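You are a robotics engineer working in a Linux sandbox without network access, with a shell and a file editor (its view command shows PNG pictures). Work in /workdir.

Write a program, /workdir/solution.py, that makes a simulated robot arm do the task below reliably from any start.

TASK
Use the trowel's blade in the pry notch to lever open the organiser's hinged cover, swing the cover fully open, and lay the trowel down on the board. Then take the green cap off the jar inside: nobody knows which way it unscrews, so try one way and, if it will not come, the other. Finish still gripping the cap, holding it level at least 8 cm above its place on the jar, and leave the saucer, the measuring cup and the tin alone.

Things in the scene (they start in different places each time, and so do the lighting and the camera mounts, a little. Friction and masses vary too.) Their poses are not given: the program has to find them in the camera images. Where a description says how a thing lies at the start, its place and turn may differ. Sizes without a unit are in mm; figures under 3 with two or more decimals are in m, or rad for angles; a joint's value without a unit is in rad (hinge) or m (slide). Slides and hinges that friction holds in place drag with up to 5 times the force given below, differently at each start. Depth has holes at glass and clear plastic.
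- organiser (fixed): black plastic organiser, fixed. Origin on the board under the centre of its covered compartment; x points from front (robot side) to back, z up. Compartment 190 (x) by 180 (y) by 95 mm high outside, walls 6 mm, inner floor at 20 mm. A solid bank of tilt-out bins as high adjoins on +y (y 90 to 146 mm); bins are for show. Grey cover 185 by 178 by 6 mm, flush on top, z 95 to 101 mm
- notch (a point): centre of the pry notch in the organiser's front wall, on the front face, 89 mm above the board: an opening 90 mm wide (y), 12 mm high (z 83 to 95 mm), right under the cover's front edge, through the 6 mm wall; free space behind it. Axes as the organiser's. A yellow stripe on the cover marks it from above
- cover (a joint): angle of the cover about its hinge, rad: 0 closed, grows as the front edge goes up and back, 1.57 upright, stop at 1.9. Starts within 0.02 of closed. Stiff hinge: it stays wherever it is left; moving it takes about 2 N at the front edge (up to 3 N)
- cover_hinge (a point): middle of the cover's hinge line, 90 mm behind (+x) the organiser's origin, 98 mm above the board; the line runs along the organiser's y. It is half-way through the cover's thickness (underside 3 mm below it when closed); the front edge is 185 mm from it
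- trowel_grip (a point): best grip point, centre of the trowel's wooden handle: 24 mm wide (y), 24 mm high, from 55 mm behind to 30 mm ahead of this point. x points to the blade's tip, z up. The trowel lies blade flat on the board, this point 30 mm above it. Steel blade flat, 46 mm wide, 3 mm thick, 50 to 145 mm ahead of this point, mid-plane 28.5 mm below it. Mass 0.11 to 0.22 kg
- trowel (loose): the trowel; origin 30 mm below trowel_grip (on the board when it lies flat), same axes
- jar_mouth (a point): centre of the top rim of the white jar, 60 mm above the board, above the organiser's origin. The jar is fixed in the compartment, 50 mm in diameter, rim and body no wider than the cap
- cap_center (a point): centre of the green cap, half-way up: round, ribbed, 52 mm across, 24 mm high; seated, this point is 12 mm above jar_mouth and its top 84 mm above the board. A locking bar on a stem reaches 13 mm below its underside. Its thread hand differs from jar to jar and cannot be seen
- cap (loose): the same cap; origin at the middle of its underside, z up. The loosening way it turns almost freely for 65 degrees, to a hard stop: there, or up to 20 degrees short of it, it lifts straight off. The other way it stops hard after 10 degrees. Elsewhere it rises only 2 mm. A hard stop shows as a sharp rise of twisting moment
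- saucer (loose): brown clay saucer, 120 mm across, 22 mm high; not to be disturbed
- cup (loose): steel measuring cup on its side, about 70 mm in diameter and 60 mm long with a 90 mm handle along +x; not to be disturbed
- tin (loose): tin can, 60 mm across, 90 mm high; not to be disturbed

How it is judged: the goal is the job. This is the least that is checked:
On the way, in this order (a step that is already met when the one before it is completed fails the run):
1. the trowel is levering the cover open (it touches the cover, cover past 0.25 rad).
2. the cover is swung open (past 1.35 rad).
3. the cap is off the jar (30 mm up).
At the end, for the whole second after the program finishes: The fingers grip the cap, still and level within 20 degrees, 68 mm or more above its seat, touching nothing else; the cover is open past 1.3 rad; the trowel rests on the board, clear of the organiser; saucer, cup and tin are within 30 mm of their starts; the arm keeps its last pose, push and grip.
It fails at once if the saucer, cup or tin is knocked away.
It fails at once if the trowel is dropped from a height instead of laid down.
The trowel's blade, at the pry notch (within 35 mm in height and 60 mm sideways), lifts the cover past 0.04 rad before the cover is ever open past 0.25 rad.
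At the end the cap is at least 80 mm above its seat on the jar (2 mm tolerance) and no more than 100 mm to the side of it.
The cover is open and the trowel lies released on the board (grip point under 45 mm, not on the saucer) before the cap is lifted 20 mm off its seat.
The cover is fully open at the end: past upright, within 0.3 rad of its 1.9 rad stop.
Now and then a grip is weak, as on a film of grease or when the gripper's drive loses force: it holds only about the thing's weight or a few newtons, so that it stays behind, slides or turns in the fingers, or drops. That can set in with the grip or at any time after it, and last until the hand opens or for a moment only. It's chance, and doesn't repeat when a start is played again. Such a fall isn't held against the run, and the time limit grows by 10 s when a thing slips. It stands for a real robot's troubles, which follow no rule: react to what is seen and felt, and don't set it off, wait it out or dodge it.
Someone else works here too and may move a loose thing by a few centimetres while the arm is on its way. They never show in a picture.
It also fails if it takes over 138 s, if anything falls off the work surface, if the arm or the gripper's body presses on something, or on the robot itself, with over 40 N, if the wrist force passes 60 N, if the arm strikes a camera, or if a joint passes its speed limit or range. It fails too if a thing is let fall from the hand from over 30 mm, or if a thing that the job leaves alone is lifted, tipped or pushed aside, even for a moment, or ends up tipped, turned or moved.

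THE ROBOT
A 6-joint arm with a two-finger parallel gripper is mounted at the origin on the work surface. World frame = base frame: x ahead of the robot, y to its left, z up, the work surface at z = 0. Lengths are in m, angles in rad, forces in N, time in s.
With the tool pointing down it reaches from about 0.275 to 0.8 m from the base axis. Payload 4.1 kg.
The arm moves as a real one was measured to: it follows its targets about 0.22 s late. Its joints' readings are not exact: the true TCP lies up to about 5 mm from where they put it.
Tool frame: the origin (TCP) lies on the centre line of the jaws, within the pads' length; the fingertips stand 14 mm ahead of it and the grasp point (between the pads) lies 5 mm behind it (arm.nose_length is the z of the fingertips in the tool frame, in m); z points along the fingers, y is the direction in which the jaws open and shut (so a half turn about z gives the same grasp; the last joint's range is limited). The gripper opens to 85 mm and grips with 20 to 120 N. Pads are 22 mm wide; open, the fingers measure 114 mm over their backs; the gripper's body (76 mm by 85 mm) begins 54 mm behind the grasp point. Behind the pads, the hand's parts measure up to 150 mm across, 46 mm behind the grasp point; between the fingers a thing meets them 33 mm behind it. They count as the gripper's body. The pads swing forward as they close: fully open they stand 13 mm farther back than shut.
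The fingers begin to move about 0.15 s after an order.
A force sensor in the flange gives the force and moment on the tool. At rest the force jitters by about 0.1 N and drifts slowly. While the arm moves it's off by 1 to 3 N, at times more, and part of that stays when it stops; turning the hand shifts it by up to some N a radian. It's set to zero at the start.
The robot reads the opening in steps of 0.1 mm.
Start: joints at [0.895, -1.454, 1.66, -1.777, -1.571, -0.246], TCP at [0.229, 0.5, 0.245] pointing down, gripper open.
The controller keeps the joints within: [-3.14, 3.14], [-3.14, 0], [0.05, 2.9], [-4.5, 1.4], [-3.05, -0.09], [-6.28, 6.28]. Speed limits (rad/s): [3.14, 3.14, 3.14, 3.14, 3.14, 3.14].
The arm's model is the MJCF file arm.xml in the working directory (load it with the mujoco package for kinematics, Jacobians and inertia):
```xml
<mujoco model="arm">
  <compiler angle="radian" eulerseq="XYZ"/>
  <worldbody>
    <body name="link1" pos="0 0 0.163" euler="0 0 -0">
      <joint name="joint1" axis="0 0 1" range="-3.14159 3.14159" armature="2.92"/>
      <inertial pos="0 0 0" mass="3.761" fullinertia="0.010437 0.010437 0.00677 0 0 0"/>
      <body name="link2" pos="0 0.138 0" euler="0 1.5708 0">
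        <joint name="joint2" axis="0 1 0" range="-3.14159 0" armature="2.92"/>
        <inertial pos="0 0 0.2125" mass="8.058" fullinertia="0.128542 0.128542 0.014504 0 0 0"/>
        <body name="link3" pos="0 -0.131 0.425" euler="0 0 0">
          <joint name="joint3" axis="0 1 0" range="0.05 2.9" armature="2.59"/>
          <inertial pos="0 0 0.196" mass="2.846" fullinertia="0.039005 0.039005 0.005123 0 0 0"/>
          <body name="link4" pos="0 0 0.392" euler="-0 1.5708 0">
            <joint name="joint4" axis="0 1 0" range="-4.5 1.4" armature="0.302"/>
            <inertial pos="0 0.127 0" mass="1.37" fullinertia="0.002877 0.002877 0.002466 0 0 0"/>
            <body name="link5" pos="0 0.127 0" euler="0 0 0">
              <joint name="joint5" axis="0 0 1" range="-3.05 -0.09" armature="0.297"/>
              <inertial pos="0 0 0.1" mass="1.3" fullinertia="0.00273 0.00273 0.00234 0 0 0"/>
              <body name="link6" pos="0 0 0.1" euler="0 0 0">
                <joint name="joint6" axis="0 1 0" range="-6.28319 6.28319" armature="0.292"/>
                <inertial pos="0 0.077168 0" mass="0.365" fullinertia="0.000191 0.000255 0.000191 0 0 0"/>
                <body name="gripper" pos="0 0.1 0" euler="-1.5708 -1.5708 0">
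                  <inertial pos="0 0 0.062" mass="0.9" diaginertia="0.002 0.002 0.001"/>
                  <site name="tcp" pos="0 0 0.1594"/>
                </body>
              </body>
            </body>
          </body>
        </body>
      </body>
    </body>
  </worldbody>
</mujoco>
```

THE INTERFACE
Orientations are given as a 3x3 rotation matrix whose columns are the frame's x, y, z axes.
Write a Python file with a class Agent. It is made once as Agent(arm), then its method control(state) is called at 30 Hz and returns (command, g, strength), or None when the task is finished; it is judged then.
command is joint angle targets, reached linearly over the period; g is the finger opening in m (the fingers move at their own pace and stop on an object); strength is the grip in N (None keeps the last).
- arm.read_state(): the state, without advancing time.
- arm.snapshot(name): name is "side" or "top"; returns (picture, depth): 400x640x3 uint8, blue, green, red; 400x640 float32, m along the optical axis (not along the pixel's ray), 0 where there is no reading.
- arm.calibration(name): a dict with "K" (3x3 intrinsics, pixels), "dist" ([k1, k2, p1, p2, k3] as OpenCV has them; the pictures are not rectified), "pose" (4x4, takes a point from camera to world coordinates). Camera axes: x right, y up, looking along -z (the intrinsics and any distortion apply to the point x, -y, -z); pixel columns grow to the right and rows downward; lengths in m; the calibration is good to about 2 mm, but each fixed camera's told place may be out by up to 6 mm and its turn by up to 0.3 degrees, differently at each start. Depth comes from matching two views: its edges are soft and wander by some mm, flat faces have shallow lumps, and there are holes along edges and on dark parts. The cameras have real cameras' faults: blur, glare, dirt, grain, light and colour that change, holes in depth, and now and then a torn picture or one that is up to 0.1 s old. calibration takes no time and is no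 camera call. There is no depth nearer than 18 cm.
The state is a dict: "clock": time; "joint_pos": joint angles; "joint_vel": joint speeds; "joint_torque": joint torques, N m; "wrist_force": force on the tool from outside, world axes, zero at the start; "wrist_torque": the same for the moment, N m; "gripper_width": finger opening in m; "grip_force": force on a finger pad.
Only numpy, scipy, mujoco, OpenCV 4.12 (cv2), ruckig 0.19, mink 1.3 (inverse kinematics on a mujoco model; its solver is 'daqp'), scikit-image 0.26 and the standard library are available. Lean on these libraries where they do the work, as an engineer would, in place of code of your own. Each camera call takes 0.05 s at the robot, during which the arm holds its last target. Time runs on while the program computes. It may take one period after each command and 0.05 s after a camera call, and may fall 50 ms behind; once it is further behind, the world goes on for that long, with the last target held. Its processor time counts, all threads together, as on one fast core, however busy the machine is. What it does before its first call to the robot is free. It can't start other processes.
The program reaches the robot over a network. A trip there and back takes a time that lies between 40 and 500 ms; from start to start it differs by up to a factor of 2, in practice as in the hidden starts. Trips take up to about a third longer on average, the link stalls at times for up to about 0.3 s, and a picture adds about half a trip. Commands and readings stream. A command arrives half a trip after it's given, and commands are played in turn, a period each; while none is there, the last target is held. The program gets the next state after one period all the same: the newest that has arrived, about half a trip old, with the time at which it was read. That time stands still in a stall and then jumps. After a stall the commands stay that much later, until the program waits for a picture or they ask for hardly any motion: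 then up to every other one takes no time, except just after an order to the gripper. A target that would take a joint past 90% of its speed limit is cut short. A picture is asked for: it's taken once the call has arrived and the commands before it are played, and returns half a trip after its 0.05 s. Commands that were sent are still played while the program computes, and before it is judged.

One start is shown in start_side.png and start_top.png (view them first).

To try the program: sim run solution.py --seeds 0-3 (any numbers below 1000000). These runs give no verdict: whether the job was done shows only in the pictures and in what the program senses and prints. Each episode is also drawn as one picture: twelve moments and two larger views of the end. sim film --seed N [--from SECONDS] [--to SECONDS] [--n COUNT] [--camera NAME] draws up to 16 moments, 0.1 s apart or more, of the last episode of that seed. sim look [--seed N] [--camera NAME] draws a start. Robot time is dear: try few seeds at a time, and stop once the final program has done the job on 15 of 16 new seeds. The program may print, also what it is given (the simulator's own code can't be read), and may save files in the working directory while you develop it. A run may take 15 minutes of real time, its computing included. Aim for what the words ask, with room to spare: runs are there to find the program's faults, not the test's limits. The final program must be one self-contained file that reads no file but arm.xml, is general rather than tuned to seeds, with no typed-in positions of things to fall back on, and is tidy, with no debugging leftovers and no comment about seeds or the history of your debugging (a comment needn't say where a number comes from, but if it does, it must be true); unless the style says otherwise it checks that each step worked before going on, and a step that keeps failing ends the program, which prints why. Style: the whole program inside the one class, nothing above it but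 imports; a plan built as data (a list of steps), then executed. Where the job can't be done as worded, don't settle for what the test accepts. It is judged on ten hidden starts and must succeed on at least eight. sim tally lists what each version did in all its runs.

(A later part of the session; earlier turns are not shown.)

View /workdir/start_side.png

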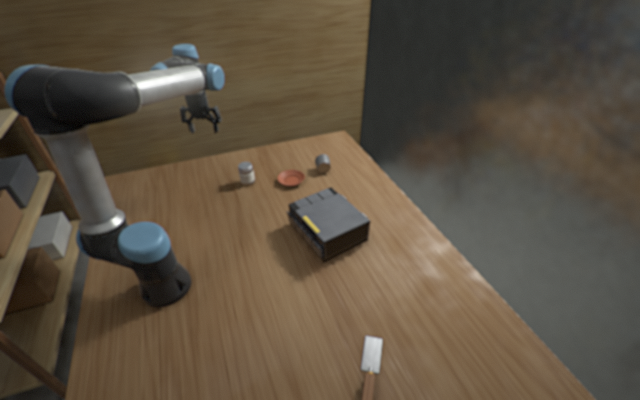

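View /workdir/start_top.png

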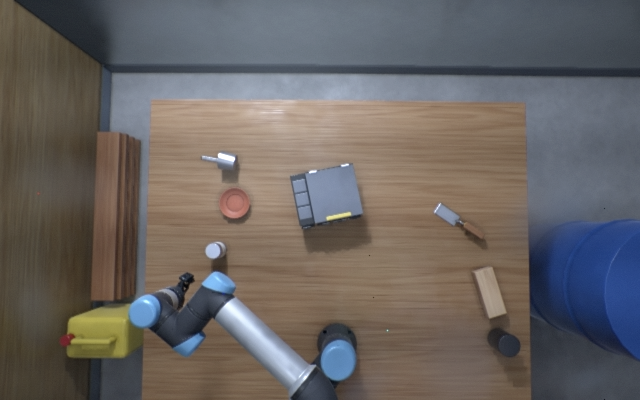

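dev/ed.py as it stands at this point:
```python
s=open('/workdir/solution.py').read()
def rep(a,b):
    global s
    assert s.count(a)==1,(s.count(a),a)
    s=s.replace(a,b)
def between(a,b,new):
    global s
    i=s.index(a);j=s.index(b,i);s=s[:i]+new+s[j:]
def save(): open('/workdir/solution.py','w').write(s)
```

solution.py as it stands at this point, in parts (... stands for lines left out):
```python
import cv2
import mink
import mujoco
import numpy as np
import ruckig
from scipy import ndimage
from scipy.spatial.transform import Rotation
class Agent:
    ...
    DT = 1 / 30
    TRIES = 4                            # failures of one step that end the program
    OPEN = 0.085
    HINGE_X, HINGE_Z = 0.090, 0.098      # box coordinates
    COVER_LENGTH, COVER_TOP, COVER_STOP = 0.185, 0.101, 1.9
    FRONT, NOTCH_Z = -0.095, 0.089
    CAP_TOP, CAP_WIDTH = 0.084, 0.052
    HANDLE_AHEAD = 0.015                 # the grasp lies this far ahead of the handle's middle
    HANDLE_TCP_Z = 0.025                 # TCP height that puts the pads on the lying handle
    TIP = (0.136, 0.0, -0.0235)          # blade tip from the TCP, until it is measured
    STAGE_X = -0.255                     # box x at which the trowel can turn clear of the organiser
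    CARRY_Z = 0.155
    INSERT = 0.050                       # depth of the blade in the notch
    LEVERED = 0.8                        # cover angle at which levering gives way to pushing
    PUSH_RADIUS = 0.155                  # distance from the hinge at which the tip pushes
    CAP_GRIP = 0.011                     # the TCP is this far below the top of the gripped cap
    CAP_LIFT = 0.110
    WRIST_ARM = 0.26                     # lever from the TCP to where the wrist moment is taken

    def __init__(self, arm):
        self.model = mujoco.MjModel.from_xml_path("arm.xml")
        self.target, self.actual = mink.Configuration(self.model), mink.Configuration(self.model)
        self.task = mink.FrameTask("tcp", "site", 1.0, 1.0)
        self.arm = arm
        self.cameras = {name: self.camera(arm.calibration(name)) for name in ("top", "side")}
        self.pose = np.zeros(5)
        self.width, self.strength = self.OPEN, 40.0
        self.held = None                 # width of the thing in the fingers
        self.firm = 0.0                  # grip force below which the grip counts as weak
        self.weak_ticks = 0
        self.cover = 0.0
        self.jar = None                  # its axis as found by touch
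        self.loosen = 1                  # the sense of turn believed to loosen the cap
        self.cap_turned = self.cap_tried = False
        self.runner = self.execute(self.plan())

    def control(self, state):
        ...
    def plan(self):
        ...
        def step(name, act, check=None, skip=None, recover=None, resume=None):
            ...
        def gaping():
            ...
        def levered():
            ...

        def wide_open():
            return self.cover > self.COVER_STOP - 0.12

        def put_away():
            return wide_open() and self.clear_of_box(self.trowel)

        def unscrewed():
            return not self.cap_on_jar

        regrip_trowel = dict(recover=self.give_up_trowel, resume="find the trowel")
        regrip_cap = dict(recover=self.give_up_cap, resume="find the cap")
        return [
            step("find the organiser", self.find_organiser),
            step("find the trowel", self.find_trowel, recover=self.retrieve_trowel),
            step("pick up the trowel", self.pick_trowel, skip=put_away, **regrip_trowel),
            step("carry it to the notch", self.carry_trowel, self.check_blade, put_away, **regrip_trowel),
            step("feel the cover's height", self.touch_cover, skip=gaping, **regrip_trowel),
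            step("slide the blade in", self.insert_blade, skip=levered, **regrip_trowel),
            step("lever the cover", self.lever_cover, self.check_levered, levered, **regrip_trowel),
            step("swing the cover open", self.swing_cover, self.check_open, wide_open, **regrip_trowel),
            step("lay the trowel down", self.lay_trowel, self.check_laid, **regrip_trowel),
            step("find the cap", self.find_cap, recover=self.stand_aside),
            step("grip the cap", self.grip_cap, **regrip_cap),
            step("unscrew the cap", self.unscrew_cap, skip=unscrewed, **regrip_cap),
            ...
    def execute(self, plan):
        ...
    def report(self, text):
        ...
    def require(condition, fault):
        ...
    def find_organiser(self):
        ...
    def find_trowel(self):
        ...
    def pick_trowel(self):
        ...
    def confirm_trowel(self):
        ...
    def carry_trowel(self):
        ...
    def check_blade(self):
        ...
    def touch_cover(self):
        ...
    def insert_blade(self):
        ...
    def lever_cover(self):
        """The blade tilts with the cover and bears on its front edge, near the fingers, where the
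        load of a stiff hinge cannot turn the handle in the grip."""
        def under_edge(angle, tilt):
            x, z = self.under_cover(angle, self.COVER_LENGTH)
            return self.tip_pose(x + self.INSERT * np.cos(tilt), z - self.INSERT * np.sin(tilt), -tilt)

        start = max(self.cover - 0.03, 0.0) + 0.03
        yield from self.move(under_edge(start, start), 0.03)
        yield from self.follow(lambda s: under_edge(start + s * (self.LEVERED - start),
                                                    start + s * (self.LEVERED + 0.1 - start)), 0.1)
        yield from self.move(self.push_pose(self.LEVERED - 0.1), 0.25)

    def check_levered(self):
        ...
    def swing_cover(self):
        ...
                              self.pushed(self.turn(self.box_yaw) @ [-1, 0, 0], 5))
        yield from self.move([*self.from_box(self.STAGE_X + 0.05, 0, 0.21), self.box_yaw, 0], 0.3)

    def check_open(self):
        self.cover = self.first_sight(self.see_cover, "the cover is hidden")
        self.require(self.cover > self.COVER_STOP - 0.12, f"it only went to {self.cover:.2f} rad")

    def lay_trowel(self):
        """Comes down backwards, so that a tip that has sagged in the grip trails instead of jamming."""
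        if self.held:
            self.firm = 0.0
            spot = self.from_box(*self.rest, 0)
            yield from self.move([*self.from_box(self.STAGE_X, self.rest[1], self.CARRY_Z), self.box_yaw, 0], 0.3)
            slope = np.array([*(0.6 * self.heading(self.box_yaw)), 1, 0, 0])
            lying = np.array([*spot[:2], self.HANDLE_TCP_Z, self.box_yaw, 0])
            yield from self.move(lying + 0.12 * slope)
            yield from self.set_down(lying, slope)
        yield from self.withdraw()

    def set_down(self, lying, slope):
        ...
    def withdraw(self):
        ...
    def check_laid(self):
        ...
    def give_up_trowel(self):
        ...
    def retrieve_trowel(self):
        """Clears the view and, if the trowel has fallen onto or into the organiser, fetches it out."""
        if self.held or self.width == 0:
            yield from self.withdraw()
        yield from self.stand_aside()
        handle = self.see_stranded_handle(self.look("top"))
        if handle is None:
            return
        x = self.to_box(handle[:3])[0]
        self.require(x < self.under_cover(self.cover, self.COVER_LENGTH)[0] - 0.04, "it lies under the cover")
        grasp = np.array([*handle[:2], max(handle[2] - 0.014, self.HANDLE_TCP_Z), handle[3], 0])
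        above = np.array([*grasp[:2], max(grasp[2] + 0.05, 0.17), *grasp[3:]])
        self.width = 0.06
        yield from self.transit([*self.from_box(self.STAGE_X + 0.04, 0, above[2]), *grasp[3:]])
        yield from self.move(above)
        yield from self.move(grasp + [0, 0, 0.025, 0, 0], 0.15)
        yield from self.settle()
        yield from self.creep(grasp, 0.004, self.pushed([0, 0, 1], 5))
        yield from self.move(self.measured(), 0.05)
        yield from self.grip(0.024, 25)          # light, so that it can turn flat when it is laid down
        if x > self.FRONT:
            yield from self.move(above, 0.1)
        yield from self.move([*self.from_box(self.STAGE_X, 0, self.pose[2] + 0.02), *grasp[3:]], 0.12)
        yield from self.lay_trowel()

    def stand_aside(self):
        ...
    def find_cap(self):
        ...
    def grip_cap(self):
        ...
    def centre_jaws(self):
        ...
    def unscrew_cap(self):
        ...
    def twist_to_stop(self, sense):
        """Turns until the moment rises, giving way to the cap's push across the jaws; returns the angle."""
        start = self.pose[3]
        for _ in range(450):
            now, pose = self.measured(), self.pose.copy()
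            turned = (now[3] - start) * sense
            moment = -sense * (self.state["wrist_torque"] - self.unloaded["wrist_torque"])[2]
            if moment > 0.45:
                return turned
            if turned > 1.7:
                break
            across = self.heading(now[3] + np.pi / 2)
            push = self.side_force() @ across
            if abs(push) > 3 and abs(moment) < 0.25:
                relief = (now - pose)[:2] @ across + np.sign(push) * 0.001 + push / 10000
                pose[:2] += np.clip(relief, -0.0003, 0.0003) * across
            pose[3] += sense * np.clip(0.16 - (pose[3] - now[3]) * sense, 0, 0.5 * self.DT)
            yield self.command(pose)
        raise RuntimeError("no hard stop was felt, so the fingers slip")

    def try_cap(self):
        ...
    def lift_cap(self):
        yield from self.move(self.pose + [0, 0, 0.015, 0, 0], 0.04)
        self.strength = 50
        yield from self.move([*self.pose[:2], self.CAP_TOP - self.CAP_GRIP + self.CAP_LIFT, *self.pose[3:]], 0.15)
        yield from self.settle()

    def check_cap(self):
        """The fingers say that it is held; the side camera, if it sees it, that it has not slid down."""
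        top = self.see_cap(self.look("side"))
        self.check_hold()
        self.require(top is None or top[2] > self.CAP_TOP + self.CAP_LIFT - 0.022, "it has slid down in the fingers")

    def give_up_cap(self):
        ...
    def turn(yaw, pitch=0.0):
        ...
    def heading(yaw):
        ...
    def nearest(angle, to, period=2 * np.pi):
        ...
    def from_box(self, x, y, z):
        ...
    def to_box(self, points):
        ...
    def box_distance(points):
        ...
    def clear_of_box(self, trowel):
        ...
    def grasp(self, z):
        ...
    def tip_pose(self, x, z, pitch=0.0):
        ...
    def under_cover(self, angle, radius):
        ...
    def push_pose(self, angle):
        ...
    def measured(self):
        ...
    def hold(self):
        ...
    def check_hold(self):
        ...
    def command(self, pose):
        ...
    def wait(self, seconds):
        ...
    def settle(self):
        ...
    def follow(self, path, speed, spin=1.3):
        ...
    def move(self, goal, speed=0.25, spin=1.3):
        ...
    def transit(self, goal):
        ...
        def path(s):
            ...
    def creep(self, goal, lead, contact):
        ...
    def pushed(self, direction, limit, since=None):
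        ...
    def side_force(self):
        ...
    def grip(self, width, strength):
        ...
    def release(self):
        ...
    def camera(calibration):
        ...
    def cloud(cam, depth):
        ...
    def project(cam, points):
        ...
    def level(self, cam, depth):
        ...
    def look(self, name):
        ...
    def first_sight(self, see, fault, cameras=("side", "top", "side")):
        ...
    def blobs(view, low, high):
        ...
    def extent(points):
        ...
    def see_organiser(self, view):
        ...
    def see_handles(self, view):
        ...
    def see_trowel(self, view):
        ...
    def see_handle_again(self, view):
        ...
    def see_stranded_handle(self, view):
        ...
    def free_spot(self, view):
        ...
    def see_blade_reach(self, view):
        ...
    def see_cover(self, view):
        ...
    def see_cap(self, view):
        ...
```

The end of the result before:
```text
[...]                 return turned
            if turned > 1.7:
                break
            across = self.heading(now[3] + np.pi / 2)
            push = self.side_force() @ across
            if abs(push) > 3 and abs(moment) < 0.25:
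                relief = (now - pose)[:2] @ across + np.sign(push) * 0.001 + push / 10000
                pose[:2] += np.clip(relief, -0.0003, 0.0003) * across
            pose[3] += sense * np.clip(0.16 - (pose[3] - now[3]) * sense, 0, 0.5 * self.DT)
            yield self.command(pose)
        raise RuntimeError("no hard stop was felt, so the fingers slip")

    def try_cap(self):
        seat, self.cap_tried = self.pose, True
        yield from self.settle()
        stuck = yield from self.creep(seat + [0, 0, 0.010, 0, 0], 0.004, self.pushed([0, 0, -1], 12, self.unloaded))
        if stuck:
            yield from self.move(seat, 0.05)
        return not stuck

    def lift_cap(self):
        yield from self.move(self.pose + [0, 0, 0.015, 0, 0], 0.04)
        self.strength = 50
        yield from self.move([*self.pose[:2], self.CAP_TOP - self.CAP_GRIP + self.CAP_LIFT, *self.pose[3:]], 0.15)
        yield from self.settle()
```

```bash
cd /workdir; cat > dev/e8.py <<'E'
from ed import *
import ed
rep('''        if self.held or self.width == 0:
            yield from self.withdraw()
''','''        if self.width == 0:
            yield from self.lay_trowel()
''')
rep('''laid down
        if x > self.FRONT:''','''laid down
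        self.firm = 0.0
        if x > self.FRONT:''')
rep('''self.CAP_LIFT, *self.pose[3:]], 0.15)
        yield from self.settle()
''','''self.CAP_LIFT, *self.pose[3:]], 0.15)
        if not self.cap_on_jar:
            self.cap = np.array([*self.box[:2], self.CAP_TOP])
            yield from self.move([*self.cap[:2], *self.pose[2:]], 0.15)
        yield from self.settle()
''')
rep("self.CAP_LIFT - 0.022","self.CAP_LIFT - 0.015")
rep("push / 10000","push / self.STIFFNESS")
rep("    WRIST_ARM =","    STIFFNESS = 10000                    # N/m, of arm and fingers against a side push\n    WRIST_ARM =")
rep("max(self.cover - 0.03, 0.0) + 0.03","max(self.cover, 0.03)")
rep("        def unscrewed():","        def off_jar():")
rep("skip=unscrewed","skip=off_jar")
between("        self.pose = np.zeros(5)","        self.runner =",'''        self.state = None
        self.unloaded = None             # a state read with nothing touching the fingers
        self.pose = np.zeros(5)          # the last target
        self.width, self.strength = self.OPEN, 40.0
        self.held = None                 # width of the thing in the fingers
        self.firm = 0.0                  # grip force below which the grip counts as weak
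        self.weak_ticks = 0
        self.box = self.box_yaw = None
        self.cover = 0.0                 # its angle as last seen
        self.trowel = None               # [x, y, z, yaw] of its handle as last seen
        self.tip = None                  # the held blade's tip from the TCP
        self.rest = None                 # box (x, y) at which the trowel is laid down
        self.cap = None                  # the middle of its top
        self.jar = None                  # its axis as found by touch
        self.loosen = 1                  # the sense of turn believed to loosen the cap
        self.cap_on_jar = self.cap_turned = self.cap_tried = False
''')
rep("    def lay_trowel(self):","    def lay_trowel(self):")
save()
E
cd dev; python e8.py; cd ..; sed -n '/def check_cap/,$p' solution.py; awk 'length>125' solution.py | wc -l
```

```bash
cd /workdir; sim run solution.py --seeds 200-203 > dev/f1.txt; grep -E "^seed|peaks|could not|giving|done" dev/f1.txt
```

```text
    def check_cap(self):
        """The fingers say that it is held; the side camera, if it sees it, that it has not slid down."""
        top = self.see_cap(self.look("side"))
        self.check_hold()
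        self.require(top is None or top[2] > self.CAP_TOP + self.CAP_LIFT - 0.015, "it has slid down in the fingers")

    def give_up_cap(self):
        """Sets the cap back if it is still in the fingers, and lets go."""
        seat = np.array([*self.pose[:2], self.cap[2] - self.CAP_GRIP, *self.pose[3:]])
        if self.held and self.pose[2] > seat[2] + 0.005:
            for height in (0.05, 0.025):
                if self.pose[2] > seat[2] + height:
                    yield from self.move(seat + [0, 0, height, 0, 0], 0.15)
                yield from self.settle()
            yield from self.creep(seat, 0.005, self.pushed([0, 0, 1], 4))
        yield from self.withdraw()

    # ------------------------------------------------------------------ geometry

    @staticmethod
    def turn(yaw, pitch=0.0):
        return Rotation.from_euler("ZY", [yaw, -pitch]).as_matrix()

    @staticmethod
    def heading(yaw):
        return np.array([np.cos(yaw), np.sin(yaw)])

    @staticmethod
    def nearest(angle, to, period=2 * np.pi):
        return angle - period * round((angle - to) / period)

    def from_box(self, x, y, z):
        return self.box + self.turn(self.box_yaw) @ [x, y, z]

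    def to_box(self, points):
        return (points - self.box) @ self.turn(self.box_yaw)

    @staticmethod
    def box_distance(points):
        """How far points in box coordinates lie outside the organiser's outline, bins included."""
        return (np.abs(points[..., :2] - [0, 0.028]) - [0.095, 0.118]).max(axis=-1)

    def clear_of_box(self, trowel):
        axis = trowel[:3] + np.outer(np.linspace(-0.05, 0.155, 10), [*self.heading(trowel[3]), 0])
        return self.box_distance(self.to_box(axis)).min() > 0.035

    def grasp(self, z):
        """The pose at height z over the place where the trowel's handle is gripped."""
        x, y, _, yaw = self.trowel
        return np.array([*([x, y] + self.HANDLE_AHEAD * self.heading(yaw)), z, yaw, 0])

    def tip_pose(self, x, z, pitch=0.0):
        """The pose that puts the blade's tip at (x, 0, z) in box coordinates."""
        return np.array([*(self.from_box(x, 0, z) - self.turn(self.box_yaw, pitch) @ self.tip), self.box_yaw, pitch])

    def under_cover(self, angle, radius):
        """Box (x, z) of the blade's mid-plane where it touches the cover's underside."""
        cos, sin = self.heading(angle)
        return self.HINGE_X - radius * cos - 0.0045 * sin, self.HINGE_Z + radius * sin - 0.0045 * cos

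    def push_pose(self, angle):
        return self.tip_pose(*self.under_cover(angle, self.PUSH_RADIUS), np.interp(angle, [0.8, 1.7], [0.25, 0.1]))

    def measured(self):
        self.actual.update(self.state["joint_pos"])
        tcp = self.actual.get_transform_frame_to_world("tcp", "site")
        r = tcp.rotation().as_matrix()
        yaw = self.nearest(np.arctan2(r[0, 1], -r[1, 1]), self.pose[3])
        return np.array([*tcp.translation(), yaw, np.arctan2(r[2, 0], -r[2, 2])])

    # ------------------------------------------------------------------ motion and touch

    def hold(self):
        self.check_hold()
        return self.target.q.copy(), self.width, self.strength

    def check_hold(self):
        if self.held:
            if self.state["gripper_width"] < self.held - 0.006:
                self.held = None
                raise RuntimeError("it has left the fingers")
            self.weak_ticks = self.weak_ticks + 1 if self.state["grip_force"] < self.firm else 0
            self.require(self.weak_ticks < 5, "the grip has gone weak")

    def command(self, pose):
        self.pose = np.array(pose, float)
        rotation = mink.SO3.from_matrix(self.turn(*self.pose[3:]) * [1, -1, -1])
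        self.task.set_target(mink.SE3.from_rotation_and_translation(rotation, self.pose[:3]))
        for _ in range(2):
            self.target.integrate_inplace(mink.solve_ik(self.target, [self.task], 1.0, "daqp", 1e-8, limits=[]), 1.0)
        return self.hold()

    def wait(self, seconds):
        for _ in range(round(seconds / self.DT)):
            yield self.hold()

    def settle(self):
        """Waits until the readings, which come late, show the arm at rest on its target."""
        for _ in range(60):
            yield self.hold()
            error = np.abs(self.measured() - self.pose)
            if error[:3].max() < 0.002 and error[3:].max() < 0.02 and np.abs(self.state["joint_vel"]).max() < 0.015:
                return

    def follow(self, path, speed, spin=1.3):
        """Runs along path(0..1) from rest to rest."""
        rates = np.diff([path(s) for s in np.linspace(0, 1, 9)], axis=0) * 8
        seconds = max(np.linalg.norm(rates[:, :3], axis=1).max() / speed, np.abs(rates[:, 3:]).max() / spin)
        if seconds < 1e-4:
            return
        job, profile = ruckig.InputParameter(1), ruckig.Trajectory(1)
        job.current_position, job.target_position = [0.0], [1.0]
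        job.max_velocity, job.max_acceleration, job.max_jerk = [1 / seconds], [4 / seconds], [30 / seconds]
        ruckig.Ruckig(1).calculate(job, profile)
        for t in np.arange(self.DT, profile.duration + self.DT, self.DT):
            yield self.command(path(profile.at_time(min(t, profile.duration))[0][0]))

    def move(self, goal, speed=0.25, spin=1.3):
        start = self.pose
        yield from self.follow(lambda s: start + s * (np.asarray(goal) - start), speed, spin)

    def transit(self, goal):
        """Swings round the base to the goal, over the cover if that is raised and lies on the way."""
        a, b = (np.array([np.hypot(*p[:2]), np.arctan2(p[1], p[0]), *p[2:]]) for p in (self.pose, goal))

        def path(s):
            reach, bearing, *rest = a + s * (b - a)
            return np.array([*(reach * self.heading(bearing)), *rest])

        route = self.to_box(np.array([path(s)[:3] for s in np.linspace(0, 1, 20)]))
        inside = np.abs(route[:, :2]).max(axis=1) < 0.185
        from_compartment = np.abs(route[0, :2]).max() < 0.09
        clear = 0.31 if self.cover > 0.1 and inside.any() and not from_compartment else 0.16
        a[2], b[2] = max(a[2], clear), max(b[2], clear)
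        yield from self.move(path(0), 0.35)
        yield from self.follow(path, 0.5)
        yield from self.move(goal, 0.35)

    def creep(self, goal, lead, contact):
        """Feels its way to the goal, along a line or about z; returns whether it made contact.

        The target never gets more than `lead` (m or rad) ahead of the last reading, which bounds
        the push on a hard stop however late the readings are."""
        start = self.pose
        line = np.asarray(goal) - start
        length = np.linalg.norm(line)
        done = 0.0
        for _ in range(450):
            reached = (self.measured() - start) @ line / length
            if reached > length - 0.4 * lead:
                return False
            done = max(done, min(done + 3 * lead * self.DT, reached + lead, length))
            yield self.command(start + line * done / length)
            if contact():
                return True
        raise RuntimeError("the arm does not get on")

    def pushed(self, direction, limit, since=None):
        """A test for the hand being pushed along `direction` by `limit` more than now, or than `since`."""
        before = (since or self.state)["wrist_force"]
        return lambda: (self.state["wrist_force"] - before) @ direction > limit

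    def side_force(self):
        """Level force on the fingers, from the wrist moment, which drifts less than the force reading."""
        moment = self.state["wrist_torque"] - self.unloaded["wrist_torque"]
        return np.array([-moment[1], moment[0]]) / self.WRIST_ARM

    def grip(self, width, strength):
        self.width, self.strength, self.firm = 0.0, strength, 0.4 * strength
        steady = 0
        for _ in range(75):
            yield self.hold()
            found = self.state["gripper_width"]
            steady = steady + 1 if self.state["grip_force"] > 0.7 * strength and abs(found - width) < 0.005 else 0
            if steady > 4:
                self.held = width
                return
        raise RuntimeError(f"the fingers closed to {found * 1000:.0f} mm with {self.state['grip_force']:.0f} N")

    def release(self):
        self.held, self.width = None, self.OPEN
        for _ in range(60):
            yield self.hold()
            if self.state["gripper_width"] > 0.06:
                return

    # ------------------------------------------------------------------ vision

    @staticmethod
    def camera(calibration):
        pixels = np.mgrid[:640, :400].T.reshape(-1, 1, 2).astype(np.float32)
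        xy = cv2.undistortPoints(pixels, calibration["K"], calibration["dist"]).reshape(400, 640, 2)
        return dict(K=calibration["K"], dist=calibration["dist"], rays=np.dstack([xy, np.ones_like(xy[..., 0])]),
                    R=calibration["pose"][:3, :3] * [1, -1, -1], t=calibration["pose"][:3, 3].copy(), level=False)

    @staticmethod
    def cloud(cam, depth):
        points = (cam["rays"] * depth[..., None]) @ cam["R"].T.astype(np.float32) + cam["t"].astype(np.float32)
        points[depth == 0] = np.nan
        return points

    @staticmethod
    def project(cam, points):
        local = (points.reshape(-1, 3) - cam["t"]) @ cam["R"]
        pixels, _ = cv2.projectPoints(local, np.zeros(3), np.zeros(3), cam["K"], cam["dist"])
        return pixels.reshape(*points.shape[:-1], 2).astype(np.float32)

    def level(self, cam, depth):
        """Corrects the camera's tilt and height so that the board comes out at z = 0."""
        p = self.cloud(cam, depth)[::3, ::3].reshape(-1, 3)
        p = p[(np.abs(p[:, 2]) < 0.03) & (p[:, 0] > 0.1) & (np.hypot(p[:, 0], p[:, 1]) < 0.85)]
        self.require(len(p) > 500, "the board is not in the picture")
        a, keep = np.c_[p[:, :2] - cam["t"][:2], np.ones(len(p))], slice(None)
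        for _ in range(3):
            plane = np.linalg.lstsq(a[keep], p[keep, 2], rcond=None)[0]
            keep = np.abs(a @ plane - p[:, 2]) < 0.01
        cam["R"] = Rotation.from_rotvec([-plane[1], plane[0], 0]).as_matrix() @ cam["R"]
        cam["t"][2] -= plane[2]
        cam["level"] = True

    def look(self, name):
        cam = self.cameras[name]
        picture, depth = self.arm.snapshot(name)
        self.state = self.arm.read_state()
        if not cam["level"]:
            self.level(cam, depth)
        return dict(cam=cam, picture=picture, points=self.cloud(cam, depth))

    def first_sight(self, see, fault, cameras=("side", "top", "side")):
        for name in cameras:
            seen = see(self.look(name))
            if seen is not None:
                return seen
        raise RuntimeError(fault)

    @staticmethod
    def blobs(view, low, high):
        """Connected groups of points within the arm's reach and between two heights."""
        p = view["points"]
        reach = np.hypot(p[..., 0], p[..., 1])
        labels, _ = ndimage.label((p[..., 2] > low) & (p[..., 2] < high) & (reach > 0.15) & (reach < 0.9))
        groups = (p[window][labels[window] == i + 1] for i, window in enumerate(ndimage.find_objects(labels)))
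        return [group.astype(float) for group in groups if len(group) >= 30]

    @staticmethod
    def extent(points):
        """Width, length and yaw of the rectangle that has the points' spread in plan."""
        spread, axes = np.linalg.eigh(np.cov(points[:, :2].T))
        return *np.sqrt(12 * np.abs(spread)), np.arctan2(axes[1, 1], axes[0, 1])

    def see_organiser(self, view):
        """[x, y, yaw] from the tightest rectangle round its top, bins included (190 by 236 mm)."""
        for top in self.blobs(view, 0.075, 0.125):
            if len(top) < 500:
                continue
            yaws = np.arctan2(top[:, 1].mean(), top[:, 0].mean()) + np.arange(-1.0, 1.0, 0.01)
            x, y = (np.percentile(top[:, :2] @ self.heading(yaws + a), [1, 99], axis=0) for a in (0, np.pi / 2))
            depth, breadth = x[1] - x[0], y[1] - y[0]
            i = np.argmin(np.where(depth < breadth, ndimage.gaussian_filter1d(depth * breadth, 2), np.inf))
            if abs(depth[i] - 0.186) < 0.015 and abs(breadth[i] - 0.230) < 0.018:
                origin = self.turn(yaws[i]) @ [x[:, i].mean(), y[:, i].mean() - 0.028, 0]
                return np.array([*origin[:2], yaws[i]])

    def see_handles(self, view):
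        """[x, y, z of the top, yaw of the axis] of each handle-sized thing on the board."""
        for blob in self.blobs(view, 0.018, 0.09):
            width, length, yaw = self.extent(blob)
            top = np.percentile(blob[:, 2], 90)
            if 0.012 < width < 0.043 and 0.07 < length < 0.13 and top < 0.055:
                yield np.array([*blob[:, :2].mean(0), top, yaw])

    def see_trowel(self, view):
        """[x, y, z, yaw] of the handle that has a blade-sized grey patch of board at one end."""
        blue, red = (view["picture"][..., i].astype(np.float32) for i in (0, 2))
        tint = (blue - red) / (blue + red + 10)
        x, y = np.mgrid[-90:91, -40:41] * 0.002
        best, found = 0.3, None
        for handle in self.see_handles(view):
            ground = np.dstack([x, y, 0 * x]) @ self.turn(handle[3]).T + [*handle[:2], 0.003]
            patch = cv2.remap(tint, self.project(view["cam"], ground), None, cv2.INTER_LINEAR, borderMode=cv2.BORDER_REPLICATE)
            grey = np.clip(1 - patch / min(np.median(patch), -0.03), -0.2, 1.0)
            blade, surround = ndimage.uniform_filter(grey, (47, 23)), ndimage.uniform_filter(grey, (57, 33))
            contrast = (blade - surround) / (1 - 47 * 23 / (57 * 33))
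            contrast[(np.abs(np.abs(x) - 0.104) > 0.025) | (np.abs(y) > 0.03)] = 0
            i = np.unravel_index(contrast.argmax(), contrast.shape)
            if contrast[i] > best:
                best, found = contrast[i], np.array([*handle[:3], self.nearest(handle[3] + np.arctan2(y[i], x[i]), self.box_yaw)])
        return found

    def see_handle_again(self, view):
        """The handle that lies about where the trowel was last seen."""
        for handle in self.see_handles(view):
            handle[3] = self.nearest(handle[3], self.trowel[3], np.pi)
            change = handle - self.trowel
            if np.linalg.norm(change[:2]) < 0.08 and abs(change[3]) < 0.8:
                return handle

    def see_stranded_handle(self, view):
        """[x, y, z, yaw] of a raised wooden bar at the organiser; the blade points the way it was held."""
        blue, green, red = cv2.split(cv2.blur(view["picture"].astype(np.float32), (2, 2)))
        p = self.to_box(view["points"])
        warmth = (red - blue) / (red + blue + 10)
        wooden = (warmth > 0.6 * np.median(warmth[np.abs(p[..., 2]) < 0.01])) & (red - green > 0.3 * (red - blue))
        nearby = (np.abs(p[..., 0] + 0.08) < 0.2) & (np.abs(p[..., 1]) < 0.14) & (p[..., 2] > 0.025) & (p[..., 2] < 0.2)
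        outline = np.abs(self.box_distance(p)) < 0.012           # where the board's colour bleeds onto the walls
        labels, _ = ndimage.label(ndimage.binary_opening(ndimage.binary_closing(wooden & nearby), np.ones((2, 2))))
        for i in np.argsort(-np.bincount(labels.ravel())[1:])[:3] + 1:
            bar = view["points"][(labels == i) & nearby].astype(float)
            if len(bar) > 30 and outline[labels == i].mean() < 0.6:
                width, length, yaw = self.extent(bar)
                if 0.01 < width < 0.035 and 0.05 < length < 0.12:
                    return np.array([*bar[:, :2].mean(0), np.median(bar[:, 2]), self.nearest(yaw, self.box_yaw, np.pi)])

    def free_spot(self, view):
        """Box (x, y) of a place for the trowel, near the organiser's front, with nothing else around it."""
        p = view["points"].reshape(-1, 3)
        p = p[(p[:, 2] > 0.016) & (p[:, 2] < 0.13)]
        p = self.to_box(p[np.linalg.norm(p[:, :2] - self.trowel[:2], axis=1) > 0.08])
        spots = [(x, side * y) for side in (-1, 1) for y in (0.22, 0.28) for x in (-0.22, -0.15)]
        crowding = [np.sum((np.abs(p[:, 0] - x - 0.07) < 0.17) & (np.abs(p[:, 1] - y) < 0.09)) // 25 for x, y in spots]
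        return spots[np.argmin(crowding)]

    def see_blade_reach(self, view):
        """How far the tip of the held, level blade reaches ahead of the TCP."""
        p = (view["points"].reshape(-1, 3) - self.pose[:3]) @ self.turn(self.pose[3])
        p = p[(p[:, 0] > 0.06) & (p[:, 0] < self.FRONT - self.STAGE_X - 0.004) & (np.abs(p[:, 1]) < 0.04) & (np.abs(p[:, 2] - self.TIP[2]) < 0.016)]
        if len(p) > 50:
            reach = np.percentile(p[:, 0], 98) + 0.002
            if abs(reach - self.TIP[0]) < 0.02:
                return reach

    def see_cover(self, view):
        """The angle about the hinge at which most points lie, less half the cover's thickness."""
        p = self.to_box(view["points"].reshape(-1, 3))
        out, up = self.HINGE_X - p[:, 0], p[:, 2] - self.HINGE_Z
        keep = (np.abs(np.abs(p[:, 1]) - 0.055) < 0.025) & (np.abs(np.hypot(out, up) - 0.13) < 0.04) & (up > -0.008)
        angles = np.arctan2(up[keep], out[keep])
        if len(angles) > 60:
            counts, edges = np.histogram(angles, np.arange(-0.1, 2.2, 0.02))
            peak = edges[ndimage.uniform_filter1d(counts.astype(float), 5).argmax()]
            angles = angles[np.abs(angles - peak) < 0.1]
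        if len(angles) > 60:
            x, _, z = self.to_box(view["cam"]["t"])
            face = np.median(angles)
            angle = face - 0.025 * np.sign(np.arctan2(z - self.HINGE_Z, self.HINGE_X - x) - face)
            return angle if angle > 0.04 else 0.0

    def see_cap(self, view):
        """The middle of the top of the greenest thing near the organiser, if it is cap-sized."""
        blue, green, red = cv2.split(cv2.GaussianBlur(view["picture"].astype(np.float32), (0, 0), 1.5))
        near = np.linalg.norm(view["points"] - (self.box + [0, 0, 0.05]), axis=2) < 0.3
        greenness = np.where(near, green - np.maximum(red, (red + blue) / 2), 0)
        if greenness.max() > 8:
            labels, _ = ndimage.label(greenness > 0.4 * greenness.max())
            p = view["points"][labels == labels.flat[greenness.argmax()]].astype(float)
            eye, top = view["cam"]["t"], np.percentile(p[:, 2], 65)
            p = eye + (p - eye) * (top - eye[2]) / (p[:, 2:] - eye[2])
            if len(p) > 30 and np.ptp(p, axis=0).max() < 0.1:
                return p.mean(0)
3
```

```text
seed 200: ran (68.03 s, 0.05 s of it while the program computed)
  peaks (forces smoothed over 0.04 s; joint_speed as a share of its limit): {'wrist_N': 25.1, 'joint_speed': 0.58}
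     66.6 s  done
seed 201: ran (72.76 s, 0.05 s of it while the program computed)
  peaks (forces smoothed over 0.04 s; joint_speed as a share of its limit): {'wrist_N': 26.96, 'joint_speed': 0.64}
     71.3 s  done
seed 202: ran (77.16 s, 0.05 s of it while the program computed)
  peaks (forces smoothed over 0.04 s; joint_speed as a share of its limit): {'wrist_N': 27.39, 'joint_speed': 0.51}
     75.7 s  done
seed 203: ran (73.13 s, 0.05 s of it while the program computed)
  peaks (forces smoothed over 0.04 s; joint_speed as a share of its limit): {'wrist_N': 23.0, 'joint_speed': 0.6}; upsets: ['trowel was moved 23 mm at 4.4 s']
     71.7 s  done
seed 200 drawn, picture: /workdir/pics/film_44_200.png
seed 201 drawn, picture: /workdir/pics/film_44_201.png
seed 202 drawn, picture: /workdir/pics/film_44_202.png
seed 203 drawn, picture: /workdir/pics/film_44_203.png
```

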